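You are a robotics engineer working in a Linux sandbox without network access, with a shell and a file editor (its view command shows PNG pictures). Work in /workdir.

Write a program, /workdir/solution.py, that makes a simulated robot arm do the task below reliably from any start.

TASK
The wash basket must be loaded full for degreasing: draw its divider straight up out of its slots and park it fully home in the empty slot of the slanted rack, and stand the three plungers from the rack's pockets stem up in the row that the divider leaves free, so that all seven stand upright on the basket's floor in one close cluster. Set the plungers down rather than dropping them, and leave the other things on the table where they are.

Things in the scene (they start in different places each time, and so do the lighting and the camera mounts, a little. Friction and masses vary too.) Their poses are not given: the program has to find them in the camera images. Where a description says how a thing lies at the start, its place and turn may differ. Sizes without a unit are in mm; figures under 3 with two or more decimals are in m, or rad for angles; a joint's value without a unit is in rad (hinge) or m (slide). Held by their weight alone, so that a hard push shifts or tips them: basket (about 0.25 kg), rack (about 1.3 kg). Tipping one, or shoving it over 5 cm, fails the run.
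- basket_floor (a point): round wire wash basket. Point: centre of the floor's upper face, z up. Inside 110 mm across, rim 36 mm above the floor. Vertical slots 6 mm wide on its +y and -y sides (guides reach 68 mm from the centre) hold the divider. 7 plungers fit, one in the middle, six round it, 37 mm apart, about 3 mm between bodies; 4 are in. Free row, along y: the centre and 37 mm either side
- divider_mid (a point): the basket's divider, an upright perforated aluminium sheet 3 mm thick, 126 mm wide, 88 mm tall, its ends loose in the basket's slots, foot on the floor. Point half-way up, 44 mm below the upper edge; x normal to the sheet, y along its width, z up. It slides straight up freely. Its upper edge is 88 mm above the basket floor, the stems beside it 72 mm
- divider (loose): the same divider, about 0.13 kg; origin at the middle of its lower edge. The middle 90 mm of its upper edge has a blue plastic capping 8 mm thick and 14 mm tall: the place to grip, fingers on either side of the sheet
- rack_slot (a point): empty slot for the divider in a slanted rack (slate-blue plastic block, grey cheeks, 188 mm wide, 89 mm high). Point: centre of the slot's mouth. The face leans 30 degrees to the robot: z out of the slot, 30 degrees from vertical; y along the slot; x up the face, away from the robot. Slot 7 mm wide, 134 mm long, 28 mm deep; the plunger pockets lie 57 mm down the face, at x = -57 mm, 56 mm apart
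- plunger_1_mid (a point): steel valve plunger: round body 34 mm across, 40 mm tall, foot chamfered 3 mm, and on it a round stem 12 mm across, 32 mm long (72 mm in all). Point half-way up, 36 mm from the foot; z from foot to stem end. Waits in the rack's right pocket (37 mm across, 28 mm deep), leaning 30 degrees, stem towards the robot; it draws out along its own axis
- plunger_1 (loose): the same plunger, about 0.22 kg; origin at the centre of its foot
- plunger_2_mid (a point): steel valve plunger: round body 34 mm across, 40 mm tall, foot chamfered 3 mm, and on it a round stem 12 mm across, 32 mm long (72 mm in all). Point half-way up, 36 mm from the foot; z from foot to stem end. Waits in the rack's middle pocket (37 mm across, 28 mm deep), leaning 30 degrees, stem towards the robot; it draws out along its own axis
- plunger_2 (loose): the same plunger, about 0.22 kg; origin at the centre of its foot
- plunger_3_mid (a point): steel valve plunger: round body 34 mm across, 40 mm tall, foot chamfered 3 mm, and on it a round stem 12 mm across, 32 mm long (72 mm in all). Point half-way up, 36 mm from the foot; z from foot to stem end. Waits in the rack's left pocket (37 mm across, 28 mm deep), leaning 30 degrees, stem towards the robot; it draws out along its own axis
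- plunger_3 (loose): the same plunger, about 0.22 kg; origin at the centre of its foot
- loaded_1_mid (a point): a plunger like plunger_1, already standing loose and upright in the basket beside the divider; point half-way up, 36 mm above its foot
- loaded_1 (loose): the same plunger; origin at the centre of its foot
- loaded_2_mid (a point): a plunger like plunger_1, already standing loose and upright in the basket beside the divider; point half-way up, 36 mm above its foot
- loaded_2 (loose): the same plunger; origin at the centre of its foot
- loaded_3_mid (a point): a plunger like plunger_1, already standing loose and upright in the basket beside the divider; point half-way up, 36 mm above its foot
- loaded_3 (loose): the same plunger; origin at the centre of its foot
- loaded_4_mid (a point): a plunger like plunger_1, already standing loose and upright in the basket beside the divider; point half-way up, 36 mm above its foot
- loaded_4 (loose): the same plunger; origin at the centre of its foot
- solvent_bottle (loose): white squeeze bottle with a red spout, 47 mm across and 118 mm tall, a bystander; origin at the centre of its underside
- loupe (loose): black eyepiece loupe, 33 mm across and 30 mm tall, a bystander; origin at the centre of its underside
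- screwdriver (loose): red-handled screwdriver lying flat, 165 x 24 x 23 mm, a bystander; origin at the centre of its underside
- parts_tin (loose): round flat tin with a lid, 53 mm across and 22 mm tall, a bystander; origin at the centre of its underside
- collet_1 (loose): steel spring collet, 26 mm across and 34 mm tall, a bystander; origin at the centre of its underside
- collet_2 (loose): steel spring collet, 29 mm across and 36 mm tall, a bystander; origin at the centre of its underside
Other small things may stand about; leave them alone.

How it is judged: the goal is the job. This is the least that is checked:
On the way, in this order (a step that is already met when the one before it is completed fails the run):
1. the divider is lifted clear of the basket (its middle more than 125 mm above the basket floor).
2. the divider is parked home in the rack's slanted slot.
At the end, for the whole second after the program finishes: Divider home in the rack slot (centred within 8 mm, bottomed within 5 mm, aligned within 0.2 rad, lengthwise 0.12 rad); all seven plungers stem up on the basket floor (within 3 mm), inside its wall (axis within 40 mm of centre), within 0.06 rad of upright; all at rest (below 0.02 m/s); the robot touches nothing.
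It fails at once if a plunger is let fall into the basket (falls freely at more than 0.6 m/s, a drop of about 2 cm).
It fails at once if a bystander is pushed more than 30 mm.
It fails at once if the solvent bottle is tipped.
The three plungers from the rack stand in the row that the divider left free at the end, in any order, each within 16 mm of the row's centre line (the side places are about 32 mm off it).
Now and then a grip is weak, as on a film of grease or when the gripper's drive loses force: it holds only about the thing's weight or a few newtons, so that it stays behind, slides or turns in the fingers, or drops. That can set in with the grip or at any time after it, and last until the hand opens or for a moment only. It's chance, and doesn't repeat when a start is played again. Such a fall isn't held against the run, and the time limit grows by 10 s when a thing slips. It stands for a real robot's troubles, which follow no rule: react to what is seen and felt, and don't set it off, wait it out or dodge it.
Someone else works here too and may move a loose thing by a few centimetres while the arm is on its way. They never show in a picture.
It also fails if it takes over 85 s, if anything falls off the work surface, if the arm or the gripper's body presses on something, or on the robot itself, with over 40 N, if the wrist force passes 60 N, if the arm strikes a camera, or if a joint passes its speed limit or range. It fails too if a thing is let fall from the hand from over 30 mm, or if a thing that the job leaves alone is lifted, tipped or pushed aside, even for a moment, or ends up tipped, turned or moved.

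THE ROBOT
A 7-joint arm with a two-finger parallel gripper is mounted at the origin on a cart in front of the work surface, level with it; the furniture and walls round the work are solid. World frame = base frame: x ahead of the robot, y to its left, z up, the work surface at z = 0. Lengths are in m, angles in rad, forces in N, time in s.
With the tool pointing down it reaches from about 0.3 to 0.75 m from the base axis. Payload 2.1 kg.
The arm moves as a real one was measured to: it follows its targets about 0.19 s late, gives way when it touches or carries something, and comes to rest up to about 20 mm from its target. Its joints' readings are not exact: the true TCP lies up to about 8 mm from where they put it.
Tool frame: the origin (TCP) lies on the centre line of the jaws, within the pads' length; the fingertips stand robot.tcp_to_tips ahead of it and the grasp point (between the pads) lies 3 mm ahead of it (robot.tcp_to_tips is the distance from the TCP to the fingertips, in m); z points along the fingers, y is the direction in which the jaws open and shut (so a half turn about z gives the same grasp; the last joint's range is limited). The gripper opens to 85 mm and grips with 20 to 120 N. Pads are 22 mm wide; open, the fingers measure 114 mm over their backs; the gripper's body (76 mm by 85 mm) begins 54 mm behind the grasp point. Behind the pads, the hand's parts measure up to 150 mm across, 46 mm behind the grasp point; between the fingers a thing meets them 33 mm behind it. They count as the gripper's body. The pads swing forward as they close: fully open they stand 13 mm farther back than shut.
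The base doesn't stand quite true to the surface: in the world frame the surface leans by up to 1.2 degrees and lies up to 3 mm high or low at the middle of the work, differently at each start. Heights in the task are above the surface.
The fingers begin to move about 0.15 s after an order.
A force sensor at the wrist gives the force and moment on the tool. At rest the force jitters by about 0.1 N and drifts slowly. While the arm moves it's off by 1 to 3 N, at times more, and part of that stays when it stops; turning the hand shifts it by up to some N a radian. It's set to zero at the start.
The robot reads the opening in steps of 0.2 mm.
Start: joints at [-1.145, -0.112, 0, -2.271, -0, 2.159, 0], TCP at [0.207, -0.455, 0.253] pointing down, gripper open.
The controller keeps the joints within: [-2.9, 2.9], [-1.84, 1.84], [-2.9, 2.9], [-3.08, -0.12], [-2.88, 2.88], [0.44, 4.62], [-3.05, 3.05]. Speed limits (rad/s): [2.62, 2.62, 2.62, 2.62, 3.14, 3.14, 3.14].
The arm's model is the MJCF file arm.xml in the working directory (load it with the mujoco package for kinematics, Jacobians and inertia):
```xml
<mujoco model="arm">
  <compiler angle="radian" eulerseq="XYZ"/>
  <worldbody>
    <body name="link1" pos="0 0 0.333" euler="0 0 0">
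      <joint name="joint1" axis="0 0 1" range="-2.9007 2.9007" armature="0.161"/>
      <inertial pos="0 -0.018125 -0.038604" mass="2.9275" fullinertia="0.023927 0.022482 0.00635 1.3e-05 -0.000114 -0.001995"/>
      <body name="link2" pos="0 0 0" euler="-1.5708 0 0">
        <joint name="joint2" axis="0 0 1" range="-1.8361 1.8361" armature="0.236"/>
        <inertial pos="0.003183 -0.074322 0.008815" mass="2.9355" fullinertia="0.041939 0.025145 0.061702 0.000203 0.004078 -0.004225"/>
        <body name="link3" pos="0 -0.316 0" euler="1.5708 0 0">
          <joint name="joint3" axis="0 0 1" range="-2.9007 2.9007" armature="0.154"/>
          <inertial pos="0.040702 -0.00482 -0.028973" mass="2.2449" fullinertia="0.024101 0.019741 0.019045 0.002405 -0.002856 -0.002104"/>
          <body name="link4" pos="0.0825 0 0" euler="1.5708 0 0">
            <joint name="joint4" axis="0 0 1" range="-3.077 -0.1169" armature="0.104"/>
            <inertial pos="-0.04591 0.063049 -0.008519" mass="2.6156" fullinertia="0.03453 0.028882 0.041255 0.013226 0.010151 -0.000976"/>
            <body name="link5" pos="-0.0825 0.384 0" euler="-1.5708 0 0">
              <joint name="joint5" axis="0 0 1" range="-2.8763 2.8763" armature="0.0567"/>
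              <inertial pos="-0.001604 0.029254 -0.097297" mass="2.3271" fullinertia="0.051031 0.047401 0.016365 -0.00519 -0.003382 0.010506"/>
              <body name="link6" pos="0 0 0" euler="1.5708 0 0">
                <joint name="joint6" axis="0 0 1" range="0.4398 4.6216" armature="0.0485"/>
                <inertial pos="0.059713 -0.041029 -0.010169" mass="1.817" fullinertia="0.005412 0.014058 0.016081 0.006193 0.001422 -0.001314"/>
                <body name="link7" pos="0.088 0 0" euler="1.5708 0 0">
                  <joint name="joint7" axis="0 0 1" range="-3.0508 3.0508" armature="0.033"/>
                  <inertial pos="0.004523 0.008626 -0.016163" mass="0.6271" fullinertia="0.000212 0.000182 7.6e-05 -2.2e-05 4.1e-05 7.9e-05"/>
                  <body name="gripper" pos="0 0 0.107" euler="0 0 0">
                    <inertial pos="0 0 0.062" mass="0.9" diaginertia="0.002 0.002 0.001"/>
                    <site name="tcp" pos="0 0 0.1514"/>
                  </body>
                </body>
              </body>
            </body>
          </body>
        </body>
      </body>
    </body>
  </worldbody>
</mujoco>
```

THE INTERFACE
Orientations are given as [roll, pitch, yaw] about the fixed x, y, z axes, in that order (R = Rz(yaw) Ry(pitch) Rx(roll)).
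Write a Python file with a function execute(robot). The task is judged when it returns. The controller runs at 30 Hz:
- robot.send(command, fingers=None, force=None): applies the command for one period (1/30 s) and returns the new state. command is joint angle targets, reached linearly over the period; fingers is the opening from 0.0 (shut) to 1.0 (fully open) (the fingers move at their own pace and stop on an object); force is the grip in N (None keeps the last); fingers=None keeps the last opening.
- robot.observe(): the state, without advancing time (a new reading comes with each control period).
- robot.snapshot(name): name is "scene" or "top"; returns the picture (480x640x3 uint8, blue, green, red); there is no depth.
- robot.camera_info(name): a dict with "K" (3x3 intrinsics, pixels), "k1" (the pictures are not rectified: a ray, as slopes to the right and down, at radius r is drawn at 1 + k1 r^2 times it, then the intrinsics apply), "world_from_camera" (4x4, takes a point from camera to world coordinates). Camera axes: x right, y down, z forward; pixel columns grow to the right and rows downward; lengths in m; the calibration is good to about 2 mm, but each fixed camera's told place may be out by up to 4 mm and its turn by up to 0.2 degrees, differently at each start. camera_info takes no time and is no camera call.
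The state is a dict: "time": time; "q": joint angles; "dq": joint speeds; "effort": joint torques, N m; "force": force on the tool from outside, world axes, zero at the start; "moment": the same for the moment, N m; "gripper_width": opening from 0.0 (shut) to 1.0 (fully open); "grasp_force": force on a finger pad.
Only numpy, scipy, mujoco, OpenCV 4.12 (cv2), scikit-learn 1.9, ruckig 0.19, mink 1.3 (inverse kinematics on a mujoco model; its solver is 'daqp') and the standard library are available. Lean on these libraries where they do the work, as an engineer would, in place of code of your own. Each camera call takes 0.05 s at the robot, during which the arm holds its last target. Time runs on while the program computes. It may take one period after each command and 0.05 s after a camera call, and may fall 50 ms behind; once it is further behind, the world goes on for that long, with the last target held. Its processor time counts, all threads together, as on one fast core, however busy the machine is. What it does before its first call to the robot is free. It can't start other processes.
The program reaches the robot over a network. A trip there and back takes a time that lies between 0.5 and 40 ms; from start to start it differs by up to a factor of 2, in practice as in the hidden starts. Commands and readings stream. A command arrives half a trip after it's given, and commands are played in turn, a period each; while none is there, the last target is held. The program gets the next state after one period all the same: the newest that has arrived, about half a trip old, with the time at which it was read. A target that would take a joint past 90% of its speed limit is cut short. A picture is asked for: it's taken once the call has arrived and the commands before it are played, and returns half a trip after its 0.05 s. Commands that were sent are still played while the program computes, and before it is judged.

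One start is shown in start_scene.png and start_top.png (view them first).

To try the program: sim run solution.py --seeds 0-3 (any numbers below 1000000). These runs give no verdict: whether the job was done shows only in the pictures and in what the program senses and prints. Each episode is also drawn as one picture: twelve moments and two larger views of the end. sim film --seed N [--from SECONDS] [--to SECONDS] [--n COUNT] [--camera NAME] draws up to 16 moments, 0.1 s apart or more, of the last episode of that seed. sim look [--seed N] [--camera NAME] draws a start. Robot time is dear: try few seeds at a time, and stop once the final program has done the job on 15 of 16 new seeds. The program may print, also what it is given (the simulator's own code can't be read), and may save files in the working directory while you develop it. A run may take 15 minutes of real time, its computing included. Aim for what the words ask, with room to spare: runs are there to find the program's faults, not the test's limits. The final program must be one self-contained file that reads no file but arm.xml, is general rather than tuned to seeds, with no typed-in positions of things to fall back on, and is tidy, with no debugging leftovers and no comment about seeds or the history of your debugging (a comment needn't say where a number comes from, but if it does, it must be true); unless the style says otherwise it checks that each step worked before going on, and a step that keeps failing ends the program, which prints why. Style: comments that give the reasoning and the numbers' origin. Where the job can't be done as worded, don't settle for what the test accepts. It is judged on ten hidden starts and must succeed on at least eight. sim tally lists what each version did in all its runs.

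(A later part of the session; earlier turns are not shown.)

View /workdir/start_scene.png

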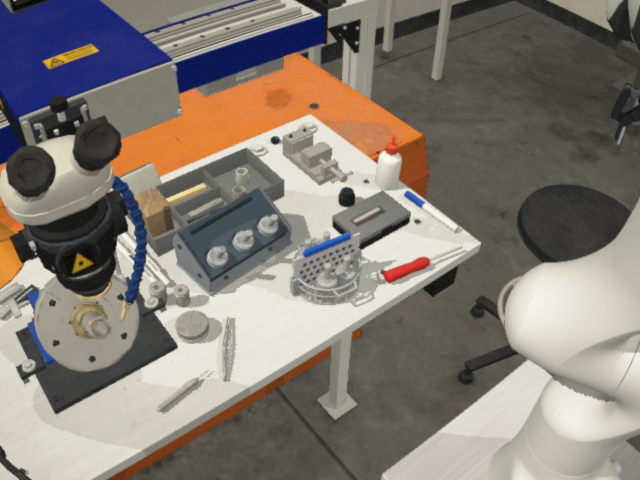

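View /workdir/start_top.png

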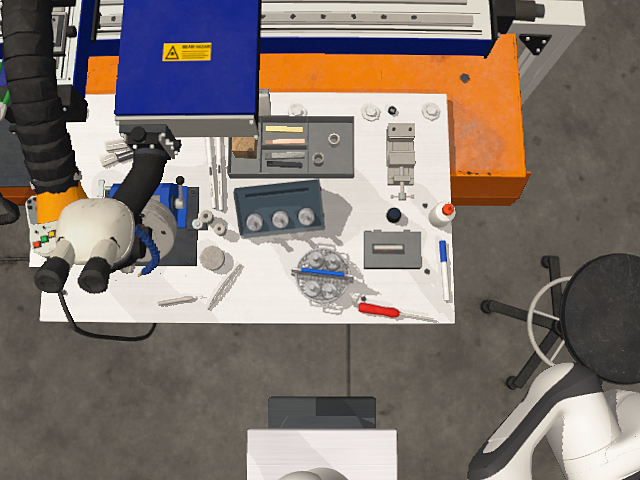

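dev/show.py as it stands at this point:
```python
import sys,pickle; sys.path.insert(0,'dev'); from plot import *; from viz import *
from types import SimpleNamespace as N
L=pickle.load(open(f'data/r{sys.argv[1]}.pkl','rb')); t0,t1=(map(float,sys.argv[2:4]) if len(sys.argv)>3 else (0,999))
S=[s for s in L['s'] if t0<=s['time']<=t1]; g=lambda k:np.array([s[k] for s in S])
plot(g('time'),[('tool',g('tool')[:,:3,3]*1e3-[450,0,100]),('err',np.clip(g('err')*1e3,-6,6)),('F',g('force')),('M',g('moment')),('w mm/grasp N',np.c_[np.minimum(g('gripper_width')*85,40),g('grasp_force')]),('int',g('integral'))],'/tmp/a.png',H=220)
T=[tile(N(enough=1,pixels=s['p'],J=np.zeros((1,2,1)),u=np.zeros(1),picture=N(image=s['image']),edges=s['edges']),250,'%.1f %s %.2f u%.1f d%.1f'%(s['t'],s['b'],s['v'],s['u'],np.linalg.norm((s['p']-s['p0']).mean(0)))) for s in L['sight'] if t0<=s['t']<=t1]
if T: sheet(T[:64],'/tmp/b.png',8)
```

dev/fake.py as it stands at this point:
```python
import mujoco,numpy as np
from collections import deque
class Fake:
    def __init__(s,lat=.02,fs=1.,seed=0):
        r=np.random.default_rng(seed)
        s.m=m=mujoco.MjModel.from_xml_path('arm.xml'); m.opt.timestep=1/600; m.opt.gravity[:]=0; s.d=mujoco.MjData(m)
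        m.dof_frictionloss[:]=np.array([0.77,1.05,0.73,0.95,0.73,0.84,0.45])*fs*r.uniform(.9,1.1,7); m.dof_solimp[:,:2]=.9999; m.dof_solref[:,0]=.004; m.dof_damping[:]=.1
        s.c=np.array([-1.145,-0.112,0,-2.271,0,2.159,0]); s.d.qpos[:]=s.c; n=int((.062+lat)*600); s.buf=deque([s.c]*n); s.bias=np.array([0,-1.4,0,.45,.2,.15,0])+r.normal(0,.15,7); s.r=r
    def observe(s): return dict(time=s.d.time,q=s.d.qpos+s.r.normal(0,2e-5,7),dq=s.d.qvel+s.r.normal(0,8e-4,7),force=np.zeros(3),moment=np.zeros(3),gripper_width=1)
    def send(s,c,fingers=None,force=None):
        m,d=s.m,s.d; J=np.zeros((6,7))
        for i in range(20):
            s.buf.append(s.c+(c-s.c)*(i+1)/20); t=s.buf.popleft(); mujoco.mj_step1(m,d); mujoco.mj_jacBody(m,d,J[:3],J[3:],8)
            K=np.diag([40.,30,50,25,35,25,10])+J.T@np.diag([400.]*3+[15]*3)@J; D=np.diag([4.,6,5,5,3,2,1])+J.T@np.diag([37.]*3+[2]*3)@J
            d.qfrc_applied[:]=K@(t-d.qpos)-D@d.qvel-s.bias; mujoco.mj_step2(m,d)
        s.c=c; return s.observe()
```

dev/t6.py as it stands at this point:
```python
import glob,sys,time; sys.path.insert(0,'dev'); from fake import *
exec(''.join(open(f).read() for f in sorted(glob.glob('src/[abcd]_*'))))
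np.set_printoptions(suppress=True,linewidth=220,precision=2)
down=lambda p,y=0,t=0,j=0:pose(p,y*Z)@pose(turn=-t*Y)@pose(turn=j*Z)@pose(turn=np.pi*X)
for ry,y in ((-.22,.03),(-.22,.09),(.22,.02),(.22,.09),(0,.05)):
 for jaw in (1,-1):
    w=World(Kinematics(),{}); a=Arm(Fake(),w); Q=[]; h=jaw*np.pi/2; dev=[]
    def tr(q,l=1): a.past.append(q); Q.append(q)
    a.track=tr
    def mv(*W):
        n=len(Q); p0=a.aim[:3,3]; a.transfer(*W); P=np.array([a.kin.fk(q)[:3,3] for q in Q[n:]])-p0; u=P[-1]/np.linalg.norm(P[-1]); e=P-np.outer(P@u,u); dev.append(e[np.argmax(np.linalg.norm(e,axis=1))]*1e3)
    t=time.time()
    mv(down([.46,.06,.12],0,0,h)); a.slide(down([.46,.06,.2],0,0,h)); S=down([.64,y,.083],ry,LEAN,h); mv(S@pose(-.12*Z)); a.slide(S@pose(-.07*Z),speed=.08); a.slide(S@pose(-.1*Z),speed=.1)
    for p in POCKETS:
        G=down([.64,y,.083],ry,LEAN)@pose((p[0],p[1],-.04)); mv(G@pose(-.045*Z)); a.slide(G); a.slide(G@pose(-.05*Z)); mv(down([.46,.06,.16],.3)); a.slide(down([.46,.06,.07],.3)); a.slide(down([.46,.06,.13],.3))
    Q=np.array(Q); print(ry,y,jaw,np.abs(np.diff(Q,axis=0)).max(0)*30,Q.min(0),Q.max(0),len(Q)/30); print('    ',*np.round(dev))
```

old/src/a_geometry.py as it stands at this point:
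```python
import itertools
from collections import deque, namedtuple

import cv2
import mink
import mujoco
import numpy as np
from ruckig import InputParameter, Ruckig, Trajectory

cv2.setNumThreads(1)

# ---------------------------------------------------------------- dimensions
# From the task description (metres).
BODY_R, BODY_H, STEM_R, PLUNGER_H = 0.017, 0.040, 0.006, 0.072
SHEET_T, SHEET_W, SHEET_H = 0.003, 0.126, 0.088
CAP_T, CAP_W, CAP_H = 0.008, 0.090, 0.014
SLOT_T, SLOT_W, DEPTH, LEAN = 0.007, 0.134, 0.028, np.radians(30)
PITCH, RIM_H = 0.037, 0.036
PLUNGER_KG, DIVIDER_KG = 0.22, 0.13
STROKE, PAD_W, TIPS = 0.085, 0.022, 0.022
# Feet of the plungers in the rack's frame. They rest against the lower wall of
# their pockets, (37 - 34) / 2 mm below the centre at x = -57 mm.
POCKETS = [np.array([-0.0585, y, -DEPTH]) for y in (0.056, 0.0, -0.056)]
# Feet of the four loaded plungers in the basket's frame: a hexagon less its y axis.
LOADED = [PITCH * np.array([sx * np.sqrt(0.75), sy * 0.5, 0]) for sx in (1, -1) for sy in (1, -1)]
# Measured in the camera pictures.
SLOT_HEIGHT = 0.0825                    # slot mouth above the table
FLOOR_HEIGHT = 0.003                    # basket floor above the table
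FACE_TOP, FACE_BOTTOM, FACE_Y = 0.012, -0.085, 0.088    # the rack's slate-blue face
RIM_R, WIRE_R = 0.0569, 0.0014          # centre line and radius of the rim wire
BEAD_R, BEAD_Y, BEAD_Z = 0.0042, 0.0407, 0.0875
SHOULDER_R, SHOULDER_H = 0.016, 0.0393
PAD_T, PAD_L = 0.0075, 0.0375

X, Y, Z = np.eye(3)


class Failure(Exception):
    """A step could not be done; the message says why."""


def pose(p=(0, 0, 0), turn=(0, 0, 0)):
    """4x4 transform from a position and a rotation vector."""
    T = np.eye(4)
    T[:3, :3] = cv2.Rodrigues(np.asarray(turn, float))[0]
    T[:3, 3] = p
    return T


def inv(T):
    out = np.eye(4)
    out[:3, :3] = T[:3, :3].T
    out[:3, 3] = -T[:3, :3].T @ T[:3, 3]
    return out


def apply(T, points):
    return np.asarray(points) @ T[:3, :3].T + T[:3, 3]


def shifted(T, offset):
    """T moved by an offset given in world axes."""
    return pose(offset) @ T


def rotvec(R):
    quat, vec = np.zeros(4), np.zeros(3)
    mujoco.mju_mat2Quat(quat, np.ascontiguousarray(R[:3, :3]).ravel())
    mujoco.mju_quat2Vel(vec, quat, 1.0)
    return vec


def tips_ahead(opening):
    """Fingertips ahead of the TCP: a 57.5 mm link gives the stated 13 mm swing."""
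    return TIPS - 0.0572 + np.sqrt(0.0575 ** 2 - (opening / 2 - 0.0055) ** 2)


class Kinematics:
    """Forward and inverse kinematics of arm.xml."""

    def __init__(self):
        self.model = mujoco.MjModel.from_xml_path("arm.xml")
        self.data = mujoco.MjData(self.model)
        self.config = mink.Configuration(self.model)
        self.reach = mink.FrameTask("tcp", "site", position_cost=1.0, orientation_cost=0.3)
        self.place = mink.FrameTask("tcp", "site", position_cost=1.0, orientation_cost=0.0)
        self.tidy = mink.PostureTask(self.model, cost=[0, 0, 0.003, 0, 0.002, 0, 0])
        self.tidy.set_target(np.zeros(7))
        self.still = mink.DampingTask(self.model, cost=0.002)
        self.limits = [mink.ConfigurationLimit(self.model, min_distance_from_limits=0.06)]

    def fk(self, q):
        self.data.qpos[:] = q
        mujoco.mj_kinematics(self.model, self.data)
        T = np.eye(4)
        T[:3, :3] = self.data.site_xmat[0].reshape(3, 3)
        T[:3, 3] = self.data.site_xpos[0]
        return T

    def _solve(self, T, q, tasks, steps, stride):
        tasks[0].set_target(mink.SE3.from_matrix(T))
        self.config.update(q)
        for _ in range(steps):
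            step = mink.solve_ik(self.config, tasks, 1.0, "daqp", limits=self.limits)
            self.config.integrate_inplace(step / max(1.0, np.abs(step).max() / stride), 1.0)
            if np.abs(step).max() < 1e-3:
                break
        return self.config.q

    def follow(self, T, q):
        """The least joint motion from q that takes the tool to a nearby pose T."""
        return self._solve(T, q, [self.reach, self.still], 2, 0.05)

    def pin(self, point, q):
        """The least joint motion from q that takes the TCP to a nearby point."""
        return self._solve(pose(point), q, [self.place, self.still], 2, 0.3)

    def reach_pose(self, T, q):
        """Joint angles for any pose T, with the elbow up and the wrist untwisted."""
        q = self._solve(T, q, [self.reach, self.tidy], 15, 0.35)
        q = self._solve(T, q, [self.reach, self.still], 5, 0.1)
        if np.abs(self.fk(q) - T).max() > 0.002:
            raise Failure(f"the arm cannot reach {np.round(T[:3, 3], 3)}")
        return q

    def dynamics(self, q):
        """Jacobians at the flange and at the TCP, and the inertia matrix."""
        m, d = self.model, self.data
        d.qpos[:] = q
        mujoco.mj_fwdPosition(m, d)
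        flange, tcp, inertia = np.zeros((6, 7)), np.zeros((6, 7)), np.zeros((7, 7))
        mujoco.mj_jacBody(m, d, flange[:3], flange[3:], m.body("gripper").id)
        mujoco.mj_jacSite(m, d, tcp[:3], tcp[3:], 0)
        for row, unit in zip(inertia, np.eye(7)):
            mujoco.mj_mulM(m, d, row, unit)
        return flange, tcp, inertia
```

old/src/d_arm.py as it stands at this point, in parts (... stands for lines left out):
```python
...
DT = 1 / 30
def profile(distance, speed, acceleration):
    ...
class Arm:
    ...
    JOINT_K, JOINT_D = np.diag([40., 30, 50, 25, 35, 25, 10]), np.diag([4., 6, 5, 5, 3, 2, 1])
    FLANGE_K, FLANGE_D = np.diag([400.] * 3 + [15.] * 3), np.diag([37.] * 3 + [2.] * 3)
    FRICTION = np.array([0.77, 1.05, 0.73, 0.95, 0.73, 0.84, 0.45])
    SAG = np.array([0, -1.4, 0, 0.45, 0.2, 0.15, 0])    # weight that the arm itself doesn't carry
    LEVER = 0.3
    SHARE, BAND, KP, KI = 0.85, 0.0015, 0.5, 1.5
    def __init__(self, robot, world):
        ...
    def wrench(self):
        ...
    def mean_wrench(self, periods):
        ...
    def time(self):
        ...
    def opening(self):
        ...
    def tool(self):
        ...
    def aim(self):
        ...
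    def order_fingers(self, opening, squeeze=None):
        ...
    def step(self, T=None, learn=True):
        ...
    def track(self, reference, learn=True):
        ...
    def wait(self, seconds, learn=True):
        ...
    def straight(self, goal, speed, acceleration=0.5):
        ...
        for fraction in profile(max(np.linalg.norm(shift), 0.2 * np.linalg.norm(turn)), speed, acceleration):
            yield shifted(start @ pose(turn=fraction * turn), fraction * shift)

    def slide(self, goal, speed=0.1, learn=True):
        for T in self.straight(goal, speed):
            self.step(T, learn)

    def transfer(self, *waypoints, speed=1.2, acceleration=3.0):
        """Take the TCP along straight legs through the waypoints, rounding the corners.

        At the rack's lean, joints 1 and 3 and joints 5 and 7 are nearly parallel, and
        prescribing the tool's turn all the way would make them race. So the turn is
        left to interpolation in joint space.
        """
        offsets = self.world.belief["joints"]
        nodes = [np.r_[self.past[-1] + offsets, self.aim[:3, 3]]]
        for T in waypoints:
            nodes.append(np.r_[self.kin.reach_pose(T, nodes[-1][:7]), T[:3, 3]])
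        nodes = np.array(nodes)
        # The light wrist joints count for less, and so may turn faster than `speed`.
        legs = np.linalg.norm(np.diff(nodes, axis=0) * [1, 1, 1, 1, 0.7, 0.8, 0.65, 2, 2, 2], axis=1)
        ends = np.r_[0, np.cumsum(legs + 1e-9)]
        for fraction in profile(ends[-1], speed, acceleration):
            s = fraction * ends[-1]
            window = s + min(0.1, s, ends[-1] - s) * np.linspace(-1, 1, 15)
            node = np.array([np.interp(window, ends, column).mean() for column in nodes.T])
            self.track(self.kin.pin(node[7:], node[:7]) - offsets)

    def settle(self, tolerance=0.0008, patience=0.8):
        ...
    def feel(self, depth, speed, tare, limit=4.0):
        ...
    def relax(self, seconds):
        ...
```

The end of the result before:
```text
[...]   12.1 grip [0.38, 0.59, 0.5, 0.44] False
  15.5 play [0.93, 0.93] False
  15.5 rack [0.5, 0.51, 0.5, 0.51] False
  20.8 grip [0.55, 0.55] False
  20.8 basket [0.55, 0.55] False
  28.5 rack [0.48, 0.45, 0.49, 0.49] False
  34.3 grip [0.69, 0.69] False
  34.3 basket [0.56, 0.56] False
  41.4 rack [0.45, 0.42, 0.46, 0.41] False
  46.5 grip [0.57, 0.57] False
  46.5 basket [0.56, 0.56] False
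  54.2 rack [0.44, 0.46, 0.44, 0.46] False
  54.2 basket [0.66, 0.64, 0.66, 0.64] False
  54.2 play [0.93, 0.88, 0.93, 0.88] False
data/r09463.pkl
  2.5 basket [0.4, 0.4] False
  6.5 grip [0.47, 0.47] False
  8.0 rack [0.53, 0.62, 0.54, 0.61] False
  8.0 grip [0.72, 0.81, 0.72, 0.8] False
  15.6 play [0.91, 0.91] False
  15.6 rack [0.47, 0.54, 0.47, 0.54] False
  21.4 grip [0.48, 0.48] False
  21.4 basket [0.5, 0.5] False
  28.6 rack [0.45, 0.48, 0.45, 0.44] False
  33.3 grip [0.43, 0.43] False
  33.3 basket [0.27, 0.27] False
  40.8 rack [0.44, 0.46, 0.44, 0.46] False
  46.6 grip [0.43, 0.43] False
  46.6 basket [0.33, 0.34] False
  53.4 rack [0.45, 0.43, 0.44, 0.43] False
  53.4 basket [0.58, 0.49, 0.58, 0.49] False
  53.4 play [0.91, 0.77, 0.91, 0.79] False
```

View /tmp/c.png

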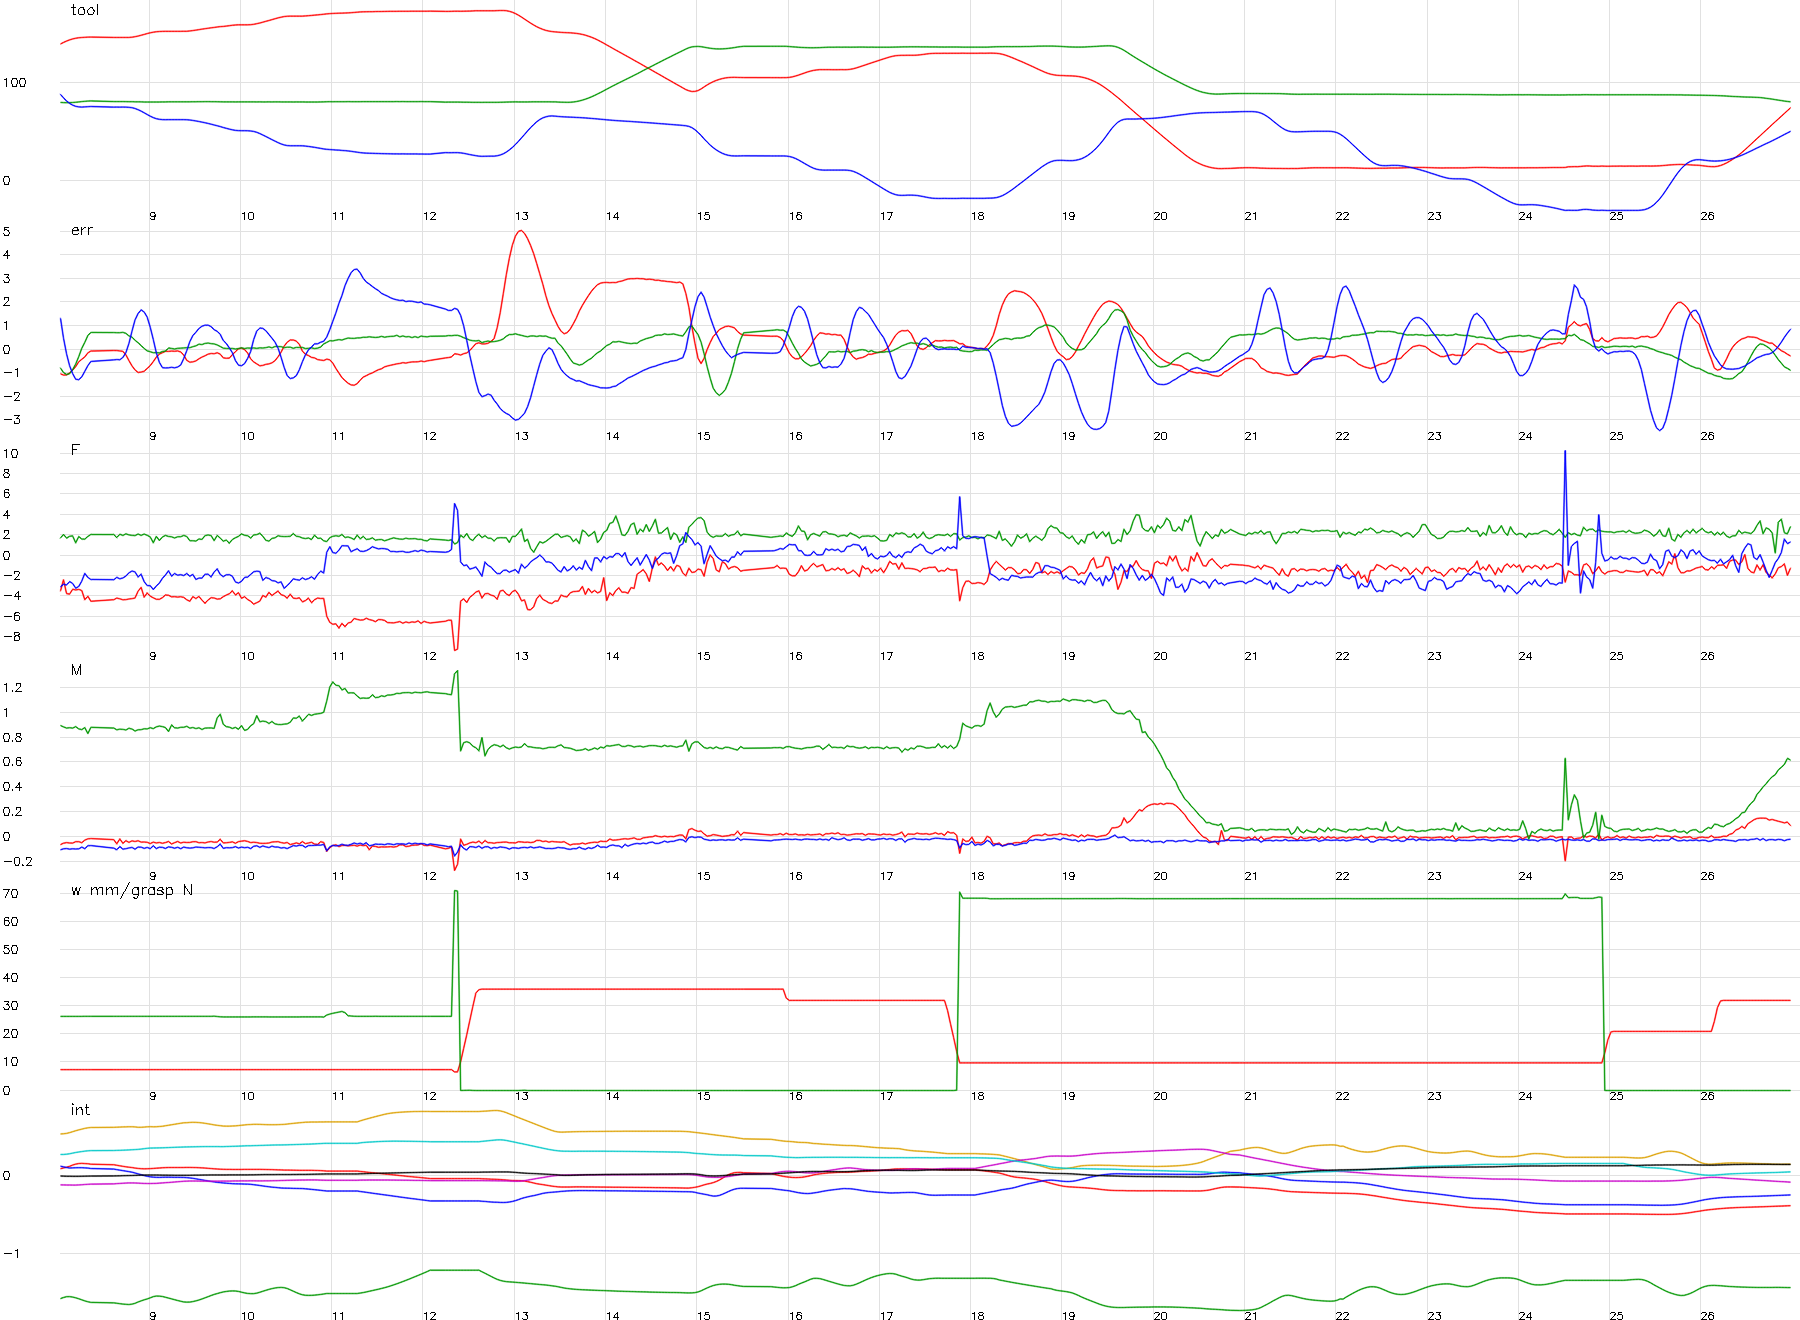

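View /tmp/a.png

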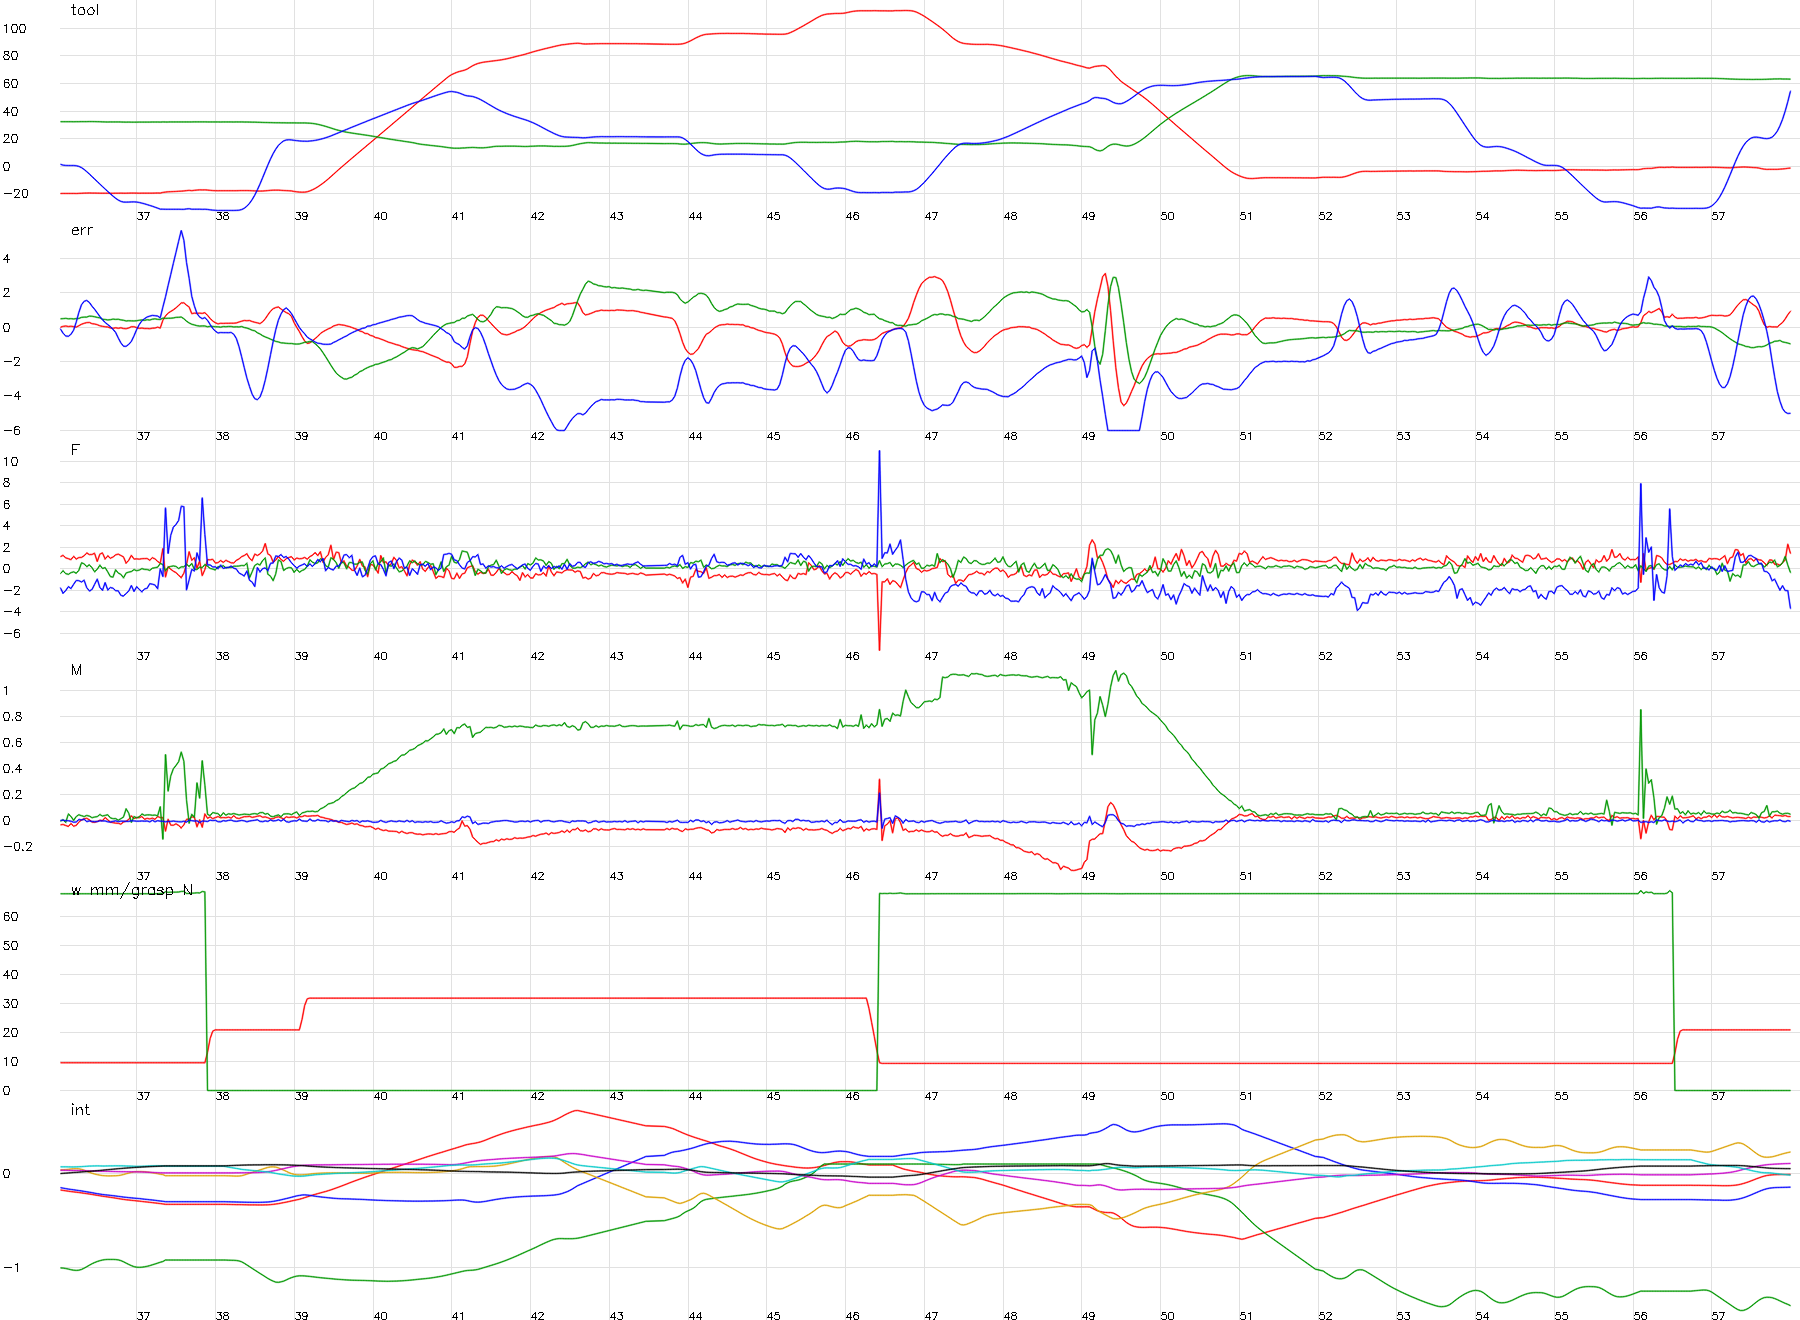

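```bash
cd /workdir; python -c "
import pickle,glob,numpy as np
np.set_printoptions(suppress=True,precision=2,linewidth=200)
L=pickle.load(open('data/r08469.pkl','rb'))
for s in L['s'][::20]:
    if s['time']>37: print('%.1f'%s['time'],s['q'])
for f in glob.glob('data/r*.pkl')+glob.glob('old/r*.pkl'):
    L=pickle.load(open(f,'rb')); q=np.array([s['q'] for s in L['s']])[70:]; s=L['sight'][6]; print(f,q.min(0),q.max(0),s['x'][s['blocks']['rack']],s['x'][s['blocks']['basket']])
"; python dev/show.py 44997 0 16
```

View /workdir/pics/film_20_11.png

View /tmp/b.png

```text
37.2 [ 0.07  0.07 -0.   -2.63 -0.02  2.72  0.47]
37.9 [ 0.07  0.09 -0.   -2.63 -0.02  2.73  0.47]
38.5 [ 0.07  0.04 -0.   -2.63 -0.02  2.68  0.47]
39.2 [ 0.09 -0.06 -0.02 -2.62 -0.02  2.58  0.46]
39.9 [ 0.53 -0.08 -0.51 -2.67 -0.02  2.79  0.26]
40.5 [ 1.05 -0.11 -1.06 -2.71 -0.01  3.05  0.03]
41.2 [ 1.59 -0.08 -1.58 -2.7   0.11  3.2  -0.25]
41.9 [ 2.09 -0.17 -1.99 -2.64  0.59  3.28 -0.66]
42.5 [ 2.56 -0.21 -2.37 -2.54  1.02  3.33 -1.03]
43.2 [ 2.59 -0.2  -2.39 -2.54  1.04  3.33 -1.05]
44.1 [ 2.58 -0.24 -2.38 -2.53  1.03  3.36 -1.05]
44.7 [ 2.58 -0.28 -2.38 -2.51  1.02  3.38 -1.06]
45.4 [ 2.58 -0.32 -2.38 -2.5   1.01  3.4  -1.06]
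46.1 [ 2.6  -0.41 -2.4  -2.45  0.97  3.46 -1.07]
46.7 [ 2.59 -0.42 -2.4  -2.45  0.97  3.47 -1.07]
47.4 [ 2.56 -0.25 -2.36 -2.53  1.02  3.37 -1.05]
48.1 [ 2.37 -0.23 -2.2  -2.58  0.9   3.34 -0.93]
48.7 [ 1.83 -0.22 -1.77 -2.66  0.5   3.24 -0.61]
49.4 [ 1.32  0.04 -1.25 -2.71  0.15  3.23 -0.22]
50.1 [ 0.78 -0.15 -0.75 -2.7   0.04  2.93  0.08]
50.7 [ 0.32 -0.14 -0.21 -2.6  -0.    2.57  0.41]
51.4 [ 0.14 -0.13  0.01 -2.55 -0.02  2.43  0.54]
52.1 [ 0.14 -0.13  0.   -2.55 -0.02  2.43  0.54]
52.8 [ 0.14 -0.08 -0.   -2.55 -0.02  2.48  0.54]
53.5 [ 0.14 -0.09 -0.   -2.55 -0.02  2.48  0.54]
54.1 [ 0.14 -0.   -0.   -2.57 -0.02  2.58  0.54]
54.8 [ 0.14  0.03 -0.   -2.57 -0.03  2.61  0.54]
55.5 [ 0.14  0.09 -0.   -2.57 -0.03  2.68  0.54]
56.1 [ 0.14  0.12 -0.01 -2.57 -0.03  2.71  0.54]
56.8 [ 0.14  0.12 -0.01 -2.57 -0.03  2.71  0.54]
57.5 [ 0.14 -0.01 -0.01 -2.56 -0.03  2.57  0.54]
58.1 [ 0.14 -0.17 -0.   -2.51 -0.02  2.36  0.53]
58.8 [-0.29 -0.35 -0.01 -2.61 -0.01  2.24 -0.19]
data/r80045.pkl [-0.5  -0.31 -0.2  -2.64 -1.73  2.23 -1.22] [ 0.35  0.35  0.07 -2.28 -0.    3.13  1.79] [ 0.64  0.08 -0.14] [ 0.46  0.05 -0.24]
data/r08469.pkl [-0.48 -0.42 -2.4  -2.74 -2.03  2.24 -1.48] [ 2.6   0.35  0.13 -2.24  1.04  3.47  1.87] [0.62 0.08 0.12] [ 0.44  0.07 -0.38]
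data/r44997.pkl [-0.49 -0.29 -0.53 -2.64 -1.3   2.23 -1.67] [ 0.73  0.39  0.01 -2.28  0.17  3.35  1.45] [0.65 0.08 0.02] [0.47 0.05 0.22]
data/r09463.pkl [-0.58 -0.2  -0.44 -2.68 -0.84  2.23 -1.6 ] [ 0.67  0.33  0.36 -2.41  0.84  3.37  0.84] [0.64 0.04 0.04] [ 0.47 -0.   -0.28]
old/r63422.pkl [-0.42 -0.33 -0.07 -2.67 -1.93  2.27 -1.81] [ 0.3   0.37  0.11 -2.22  1.94  3.23  1.84] [0.64 0.05 0.11] [0.46 0.05 0.07]
old/r29112.pkl [-0.28 -0.39 -0.27 -2.72  0.01  2.26 -1.84] [ 0.53  0.32  0.21 -2.27  2.    3.21  2.02] [0.63 0.04 0.17] [ 0.46  0.12 -0.23]
old/r17257.pkl [-0.54 -0.21 -0.18 -2.64 -0.45  2.24 -1.84] [ 0.43  0.35  0.5  -2.35  0.8   3.34  0.48] [0.64 0.09 0.18] [ 0.49  0.03 -0.34]
old/r65579.pkl [-0.38 -0.32 -0.16 -2.72 -1.78  2.23 -1.74] [ 0.25  0.3   0.16 -2.34 -0.    3.14  1.79] [ 0.61  0.05 -0.16] [0.46 0.07 0.32]
old/r80302.pkl [-0.36 -0.31 -0.32 -2.65 -1.63  2.22 -1.72] [ 0.3   0.34  0.08 -2.3   0.01  3.23  1.65] [ 0.64  0.03 -0.17] [0.46 0.07 0.3 ]
old/r34860.pkl [-0.35 -0.34 -0.28 -2.7  -1.84  2.25 -1.78] [ 0.28  0.35  0.2  -2.24  1.84  3.38  1.84] [0.63 0.06 0.07] [ 0.46  0.08 -0.33]
old/r99655.pkl [-0.39 -0.33 -1.78 -2.67 -0.85  2.23 -1.6 ] [ 2.05  0.57  0.24 -2.42  0.92  3.35  0.9 ] [0.64 0.04 0.01] [0.45 0.07 0.15]
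```

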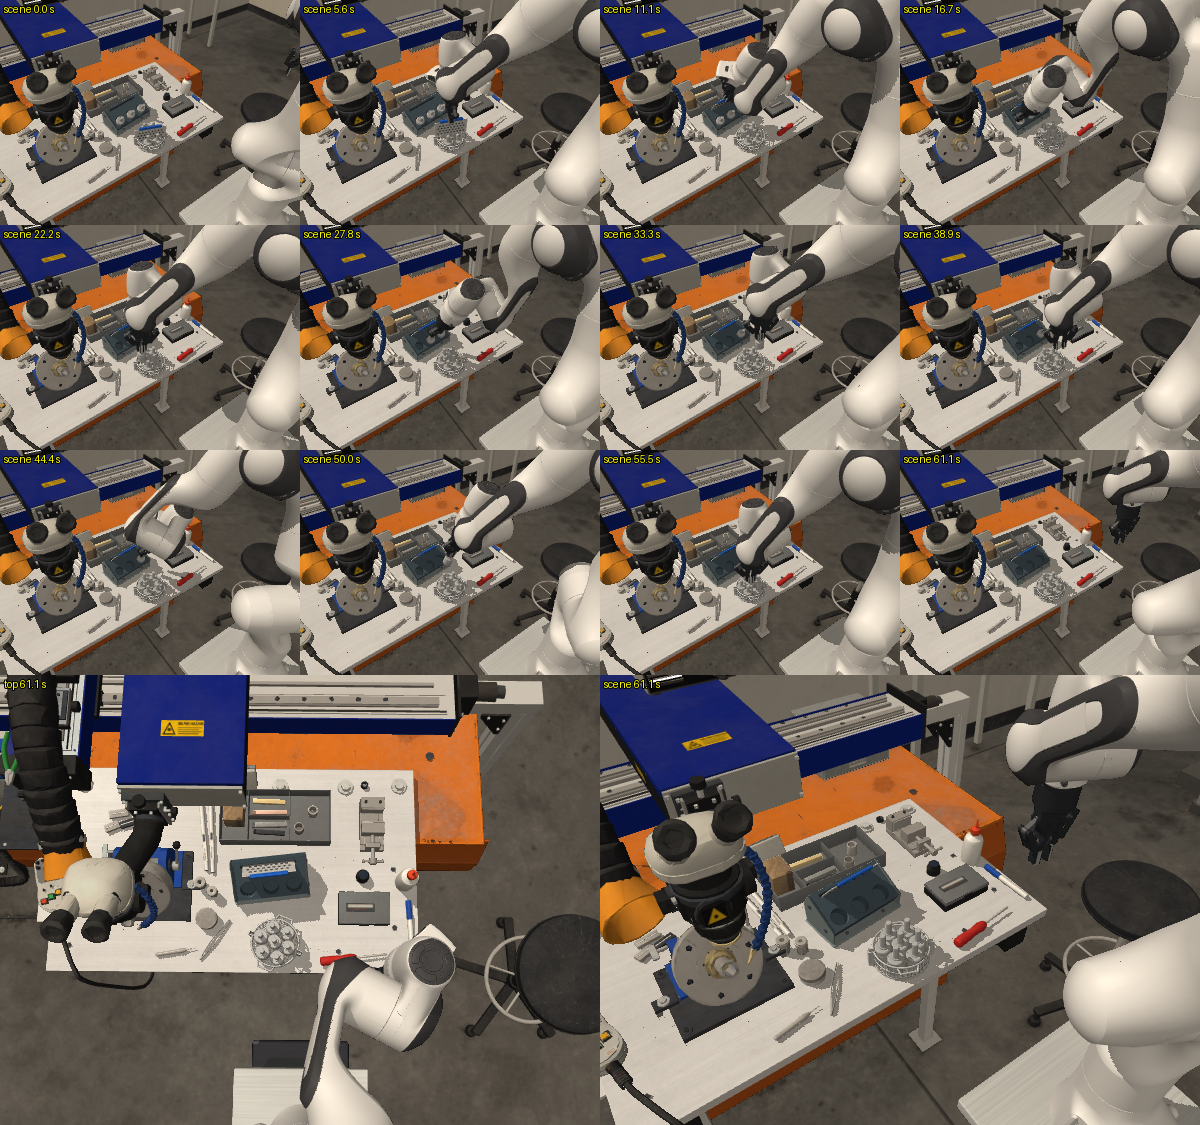

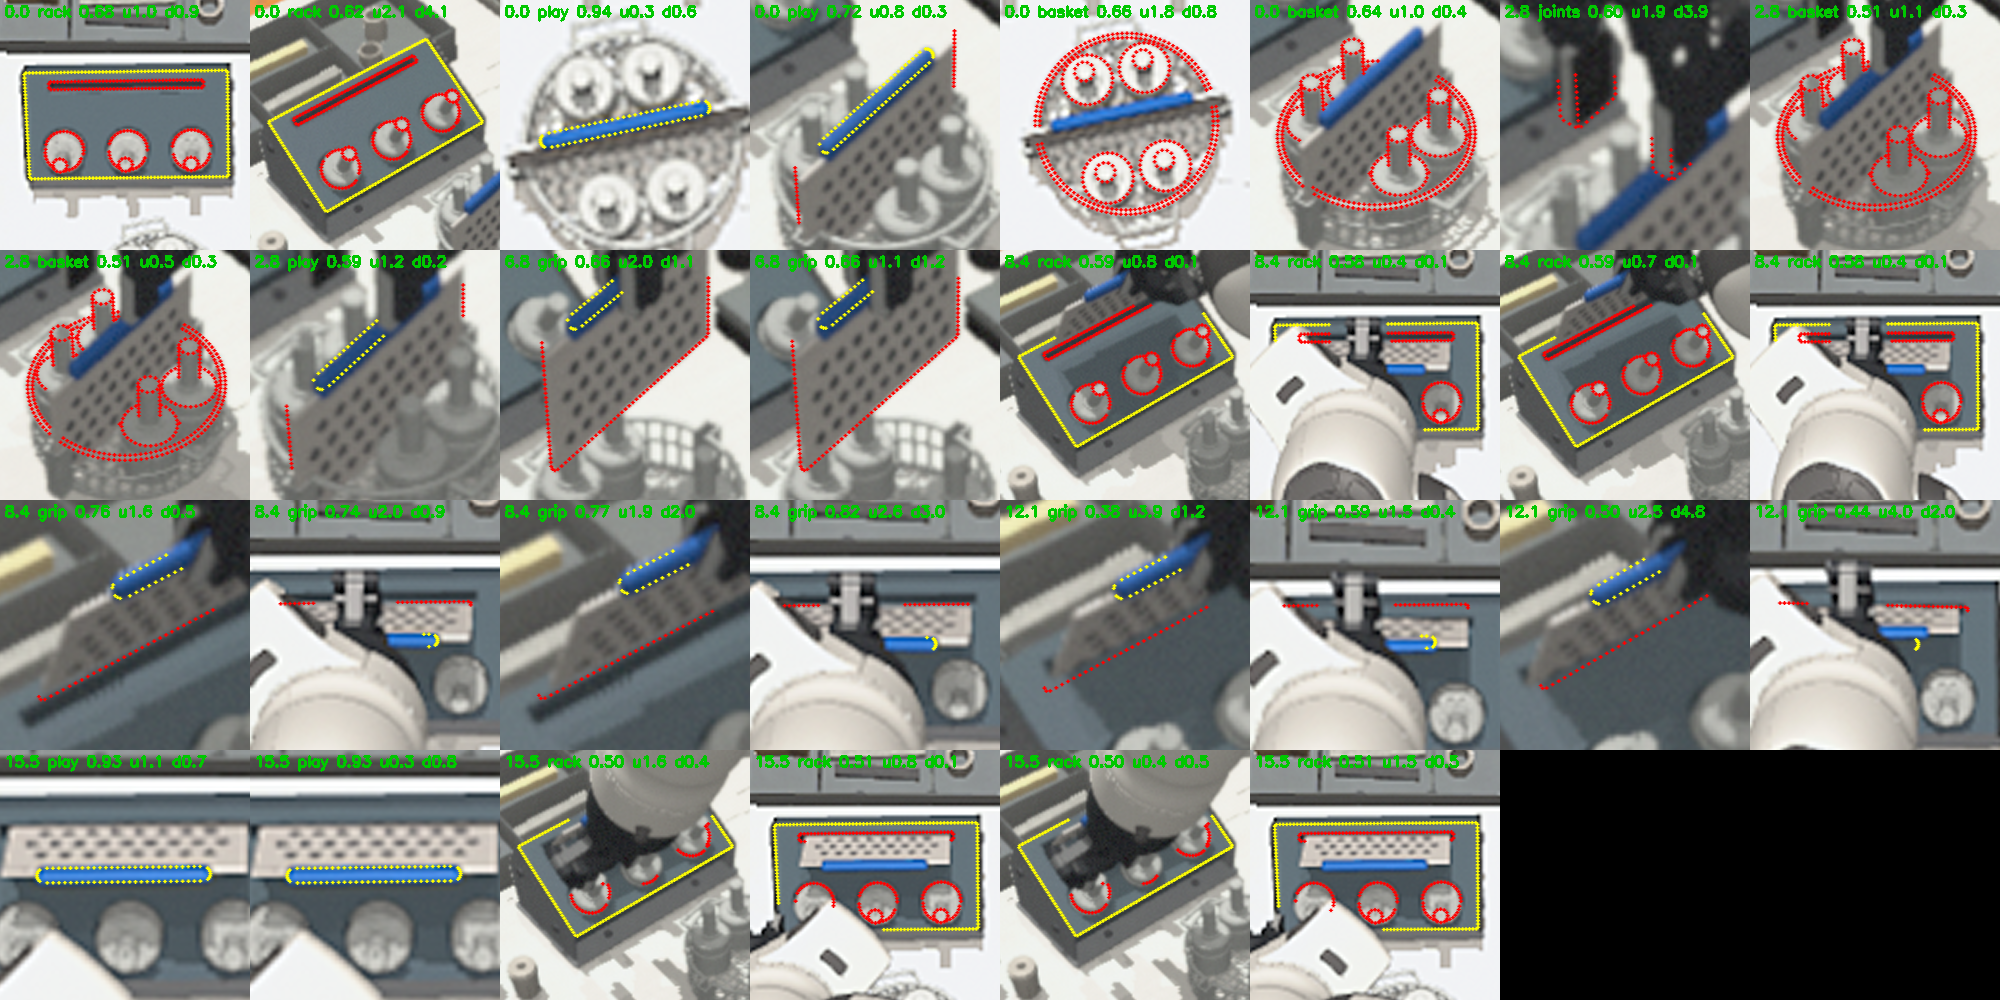

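```bash
cd /workdir; python - <<'E'
s=open('src/a_geometry.py').read()
a=s.index("        self.place = mink"); b=s.index("    def fk(")
s=s[:a]+'''        self.place = mink.FrameTask("tcp", "site", position_cost=1.0, orientation_cost=0.0)
        self.tidy = mink.PostureTask(self.model, cost=[0, 0, 0.008, 0, 0.005, 0, 0])
        self.tidy.set_target(np.zeros(7))
        self.near = mink.PostureTask(self.model, cost=0.03)
        self.limits = [mink.ConfigurationLimit(self.model, min_distance_from_limits=0.06)]

'''+s[b:]
a=s.index("    def _solve("); b=s.index("    def dynamics")
s=s[:a]+'''    def _solve(self, T, q, tasks, steps, damping):
        tasks[0].set_target(mink.SE3.from_matrix(T))
        self.config.update(q)
        for _ in range(steps):
            step = mink.solve_ik(self.config, tasks, 1.0, "daqp", damping=damping ** 2, limits=self.limits)
            self.config.integrate_inplace(step / max(1.0, np.abs(step).max() / 0.35), 1.0)
            if np.abs(step).max() < 2e-3:
                break
        return self.config.q

    # At the rack's lean, joints 1 and 3 and joints 5 and 7 are nearly parallel, and the
    # last degree of sideways tilt can cost a radian at the joints. So only the short
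    # approaches are solved closely; on the way there the tool's turn is let go a little.
    def follow(self, T, q):
        """The least joint motion from q that takes the tool to a nearby pose T."""
        return self._solve(T, q, [self.reach], 2, 0.01)

    def pin(self, point, q):
        """The least joint motion from q that takes the TCP to a nearby point."""
        return self._solve(pose(point), q, [self.place], 2, 0.01)

    def pass_by(self, T, q):
        """Joint angles that come close to pose T without straying far from q."""
        self.near.set_target(q)
        return self._solve(T, q, [self.reach, self.near], 6, 0.01)

    def reach_pose(self, T):
        """Joint angles for any pose T, with the elbow up and the wrist little twisted."""
        azimuth, heading = np.arctan2(T[1, 3], T[0, 3]), np.arctan2(T[1, 0], T[0, 0])
        q = np.array([azimuth, 0.2, 0, -2.4, 0, 2.6, np.clip(azimuth - heading, -2.7, 2.7)])
        for steps, damping in ((5, 0.05), (20, 0.015)):
            q = self._solve(T, q, [self.reach, self.tidy], steps, damping)
        miss = self.fk(q) - T
        if np.abs(miss[:3, 3]).max() > 0.005 or np.abs(miss).max() > 0.1:
            raise Failure(f"the arm cannot reach {np.round(T[:3, 3], 3)}")
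        return q

'''+s[b:]
open('src/a_geometry.py','w').write(s)
s=open('src/d_arm.py').read()
a=s.index("    def transfer("); b=s.index("        # The light wrist")
s=s[:a]+'''    def transfer(self, via, goal, speed=1.2, acceleration=3.0):
        """Take the TCP along two straight legs, rounding the corner; the turn follows in joint space."""
        offsets = self.world.belief["joints"]
        first, last = self.past[-1] + offsets, self.kin.reach_pose(goal)
        points = np.array([self.aim, via, goal])[:, :3, 3]
        lengths = np.linalg.norm(np.diff(points, axis=0), axis=1) + 1e-6
        middle = self.kin.pass_by(via, first + (last - first) * lengths[0] / lengths.sum())
        nodes = np.c_[[first, middle, last], points]
'''+s[b:]
open('src/d_arm.py','w').write(s)
E
cat > dev/t6.py <<'E'
import glob,sys,time; sys.path.insert(0,'dev'); from fake import *
exec(''.join(open(f).read() for f in sorted(glob.glob('src/[abcde]_*'))))
np.set_printoptions(suppress=True,linewidth=220,precision=2)
r=np.random.default_rng(0); ALL=[]
for n in range(40):
    w=World(Kinematics(),{}); a=Arm(Fake(),w); Q=[]; E=[]; H=[]; C=[]
    rk=[r.uniform(.6,.66),r.uniform(0,.11),r.uniform(-.25,.25)]; bk=[rk[0]-r.uniform(.15,.2),r.uniform(-.02,.13),r.uniform(-.45,.45)]
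    w.belief.reset('rack',rk,[0]*3); w.belief.reset('basket',bk,[0]*3)
    def tr(q,l=1): a.past.append(q); Q.append(q)
    a.track=tr; j=Job.__new__(Job); j.world=w
    gs=[pose((CAP_GRIP+TIPS)*Z,s*np.pi/2*Z)@FLIP for s in(1,-1)]; g=min(gs,key=lambda g:max(abs(w.kin.reach_pose(T@g)[6]) for T in(w.basket(),w.rack()))) 
    err=lambda T:np.linalg.norm(rotvec(a.aim@inv(T)))*1e3
    def mv(v,T,part=None,**k):
        n=len(Q); t=time.process_time(); a.kin.reach_pose(T); C.append(time.process_time()-t); a.transfer(v,T,**k); H.append(err(T))
        if part is not None:
            P=np.array([apply(w.kin.fk(q)@inv(part[0]),part[1]) for q in Q[n:]]).reshape(-1,3); B=apply(inv(w.basket()),P); Rr=apply(inv(w.rack()),P)
            inb=np.hypot(B[:,0],B[:,1])<.045; clr.append(B[inb,2].min()-.072 if inb.any() else 1)
            if part[2]: m=np.abs(Rr[:,0]+.0585)<.01; clr.append(Rr[m,2].min()-.044 if m.any() else 1)
    def sl(T,v=.1): a.slide(T,v); E.append(err(T))
    clr=[]; B=lambda h,g,p=0*Z:w.basket()@pose(p+h*Z)@g; R=lambda h,g,p=0*Z:w.rack()@pose(p+h*Z)@g
    mv(B(.08,g),B(.038,g),speed=1.5); sl(B(0,g)); sl(B(.107,g),.2); mv(R(.06,g),R(.022,g),(g,np.outer(np.linspace(-.063,.063,9),Y),1)); sl(R(.007,g)); sl(R(-.028,g),.05); sl(R(.017,g),.15)
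    G=STEM_GRASP; ring=circle(0*Z,.017,EITHER)[::4,:3]
    for p,pl in zip(POCKETS,ROW):
        mv(R(.085,G,p),R(.05,G,p)); sl(R(.034,G,p)); sl(R(0,G,p),.06); sl(R(.045,G,p),.08); E.pop(); mv(R(.09,G,p),B(.1,G,pl),(G,ring,0)); sl(B(.08,G,pl)); sl(B(0,G,pl)); sl(B(.05,G,pl))
    Q=np.array(Q); ALL.append(np.r_[np.abs(np.diff(Q,axis=0)).max(0)*30,np.abs(np.diff(Q,2,axis=0)).max()*900,np.abs(Q[60:,[0,2,4,6]]).max(0),len(Q)/30,max(H),max(E),min(clr)*1e3,max(C)*1e3])
A=np.array(ALL); print('speeds7 acc q1 q3 q5 q7 T hoverErr slideErr clr cpu'); print(A.max(0)); print(A.mean(0)); print(A.min(0))
E
python dev/t6.py
```

```text
speeds7 acc q1 q3 q5 q7 T hoverErr slideErr clr cpu
[ 1.29  0.75  0.92  0.6   1.49  1.43  2.46 39.59  1.27  0.93  1.96  2.22 34.17  7.85  0.02 21.95  6.75]
[ 1.04  0.63  0.63  0.47  1.04  1.18  1.7  12.37  0.72  0.58  1.08  1.69 31.96  4.34  0.   20.66  3.07]
[ 0.93  0.49  0.2   0.37  0.64  0.59  1.07  6.2   0.23  0.12  0.2   1.11 30.17  2.2   0.   19.05  2.15]
```

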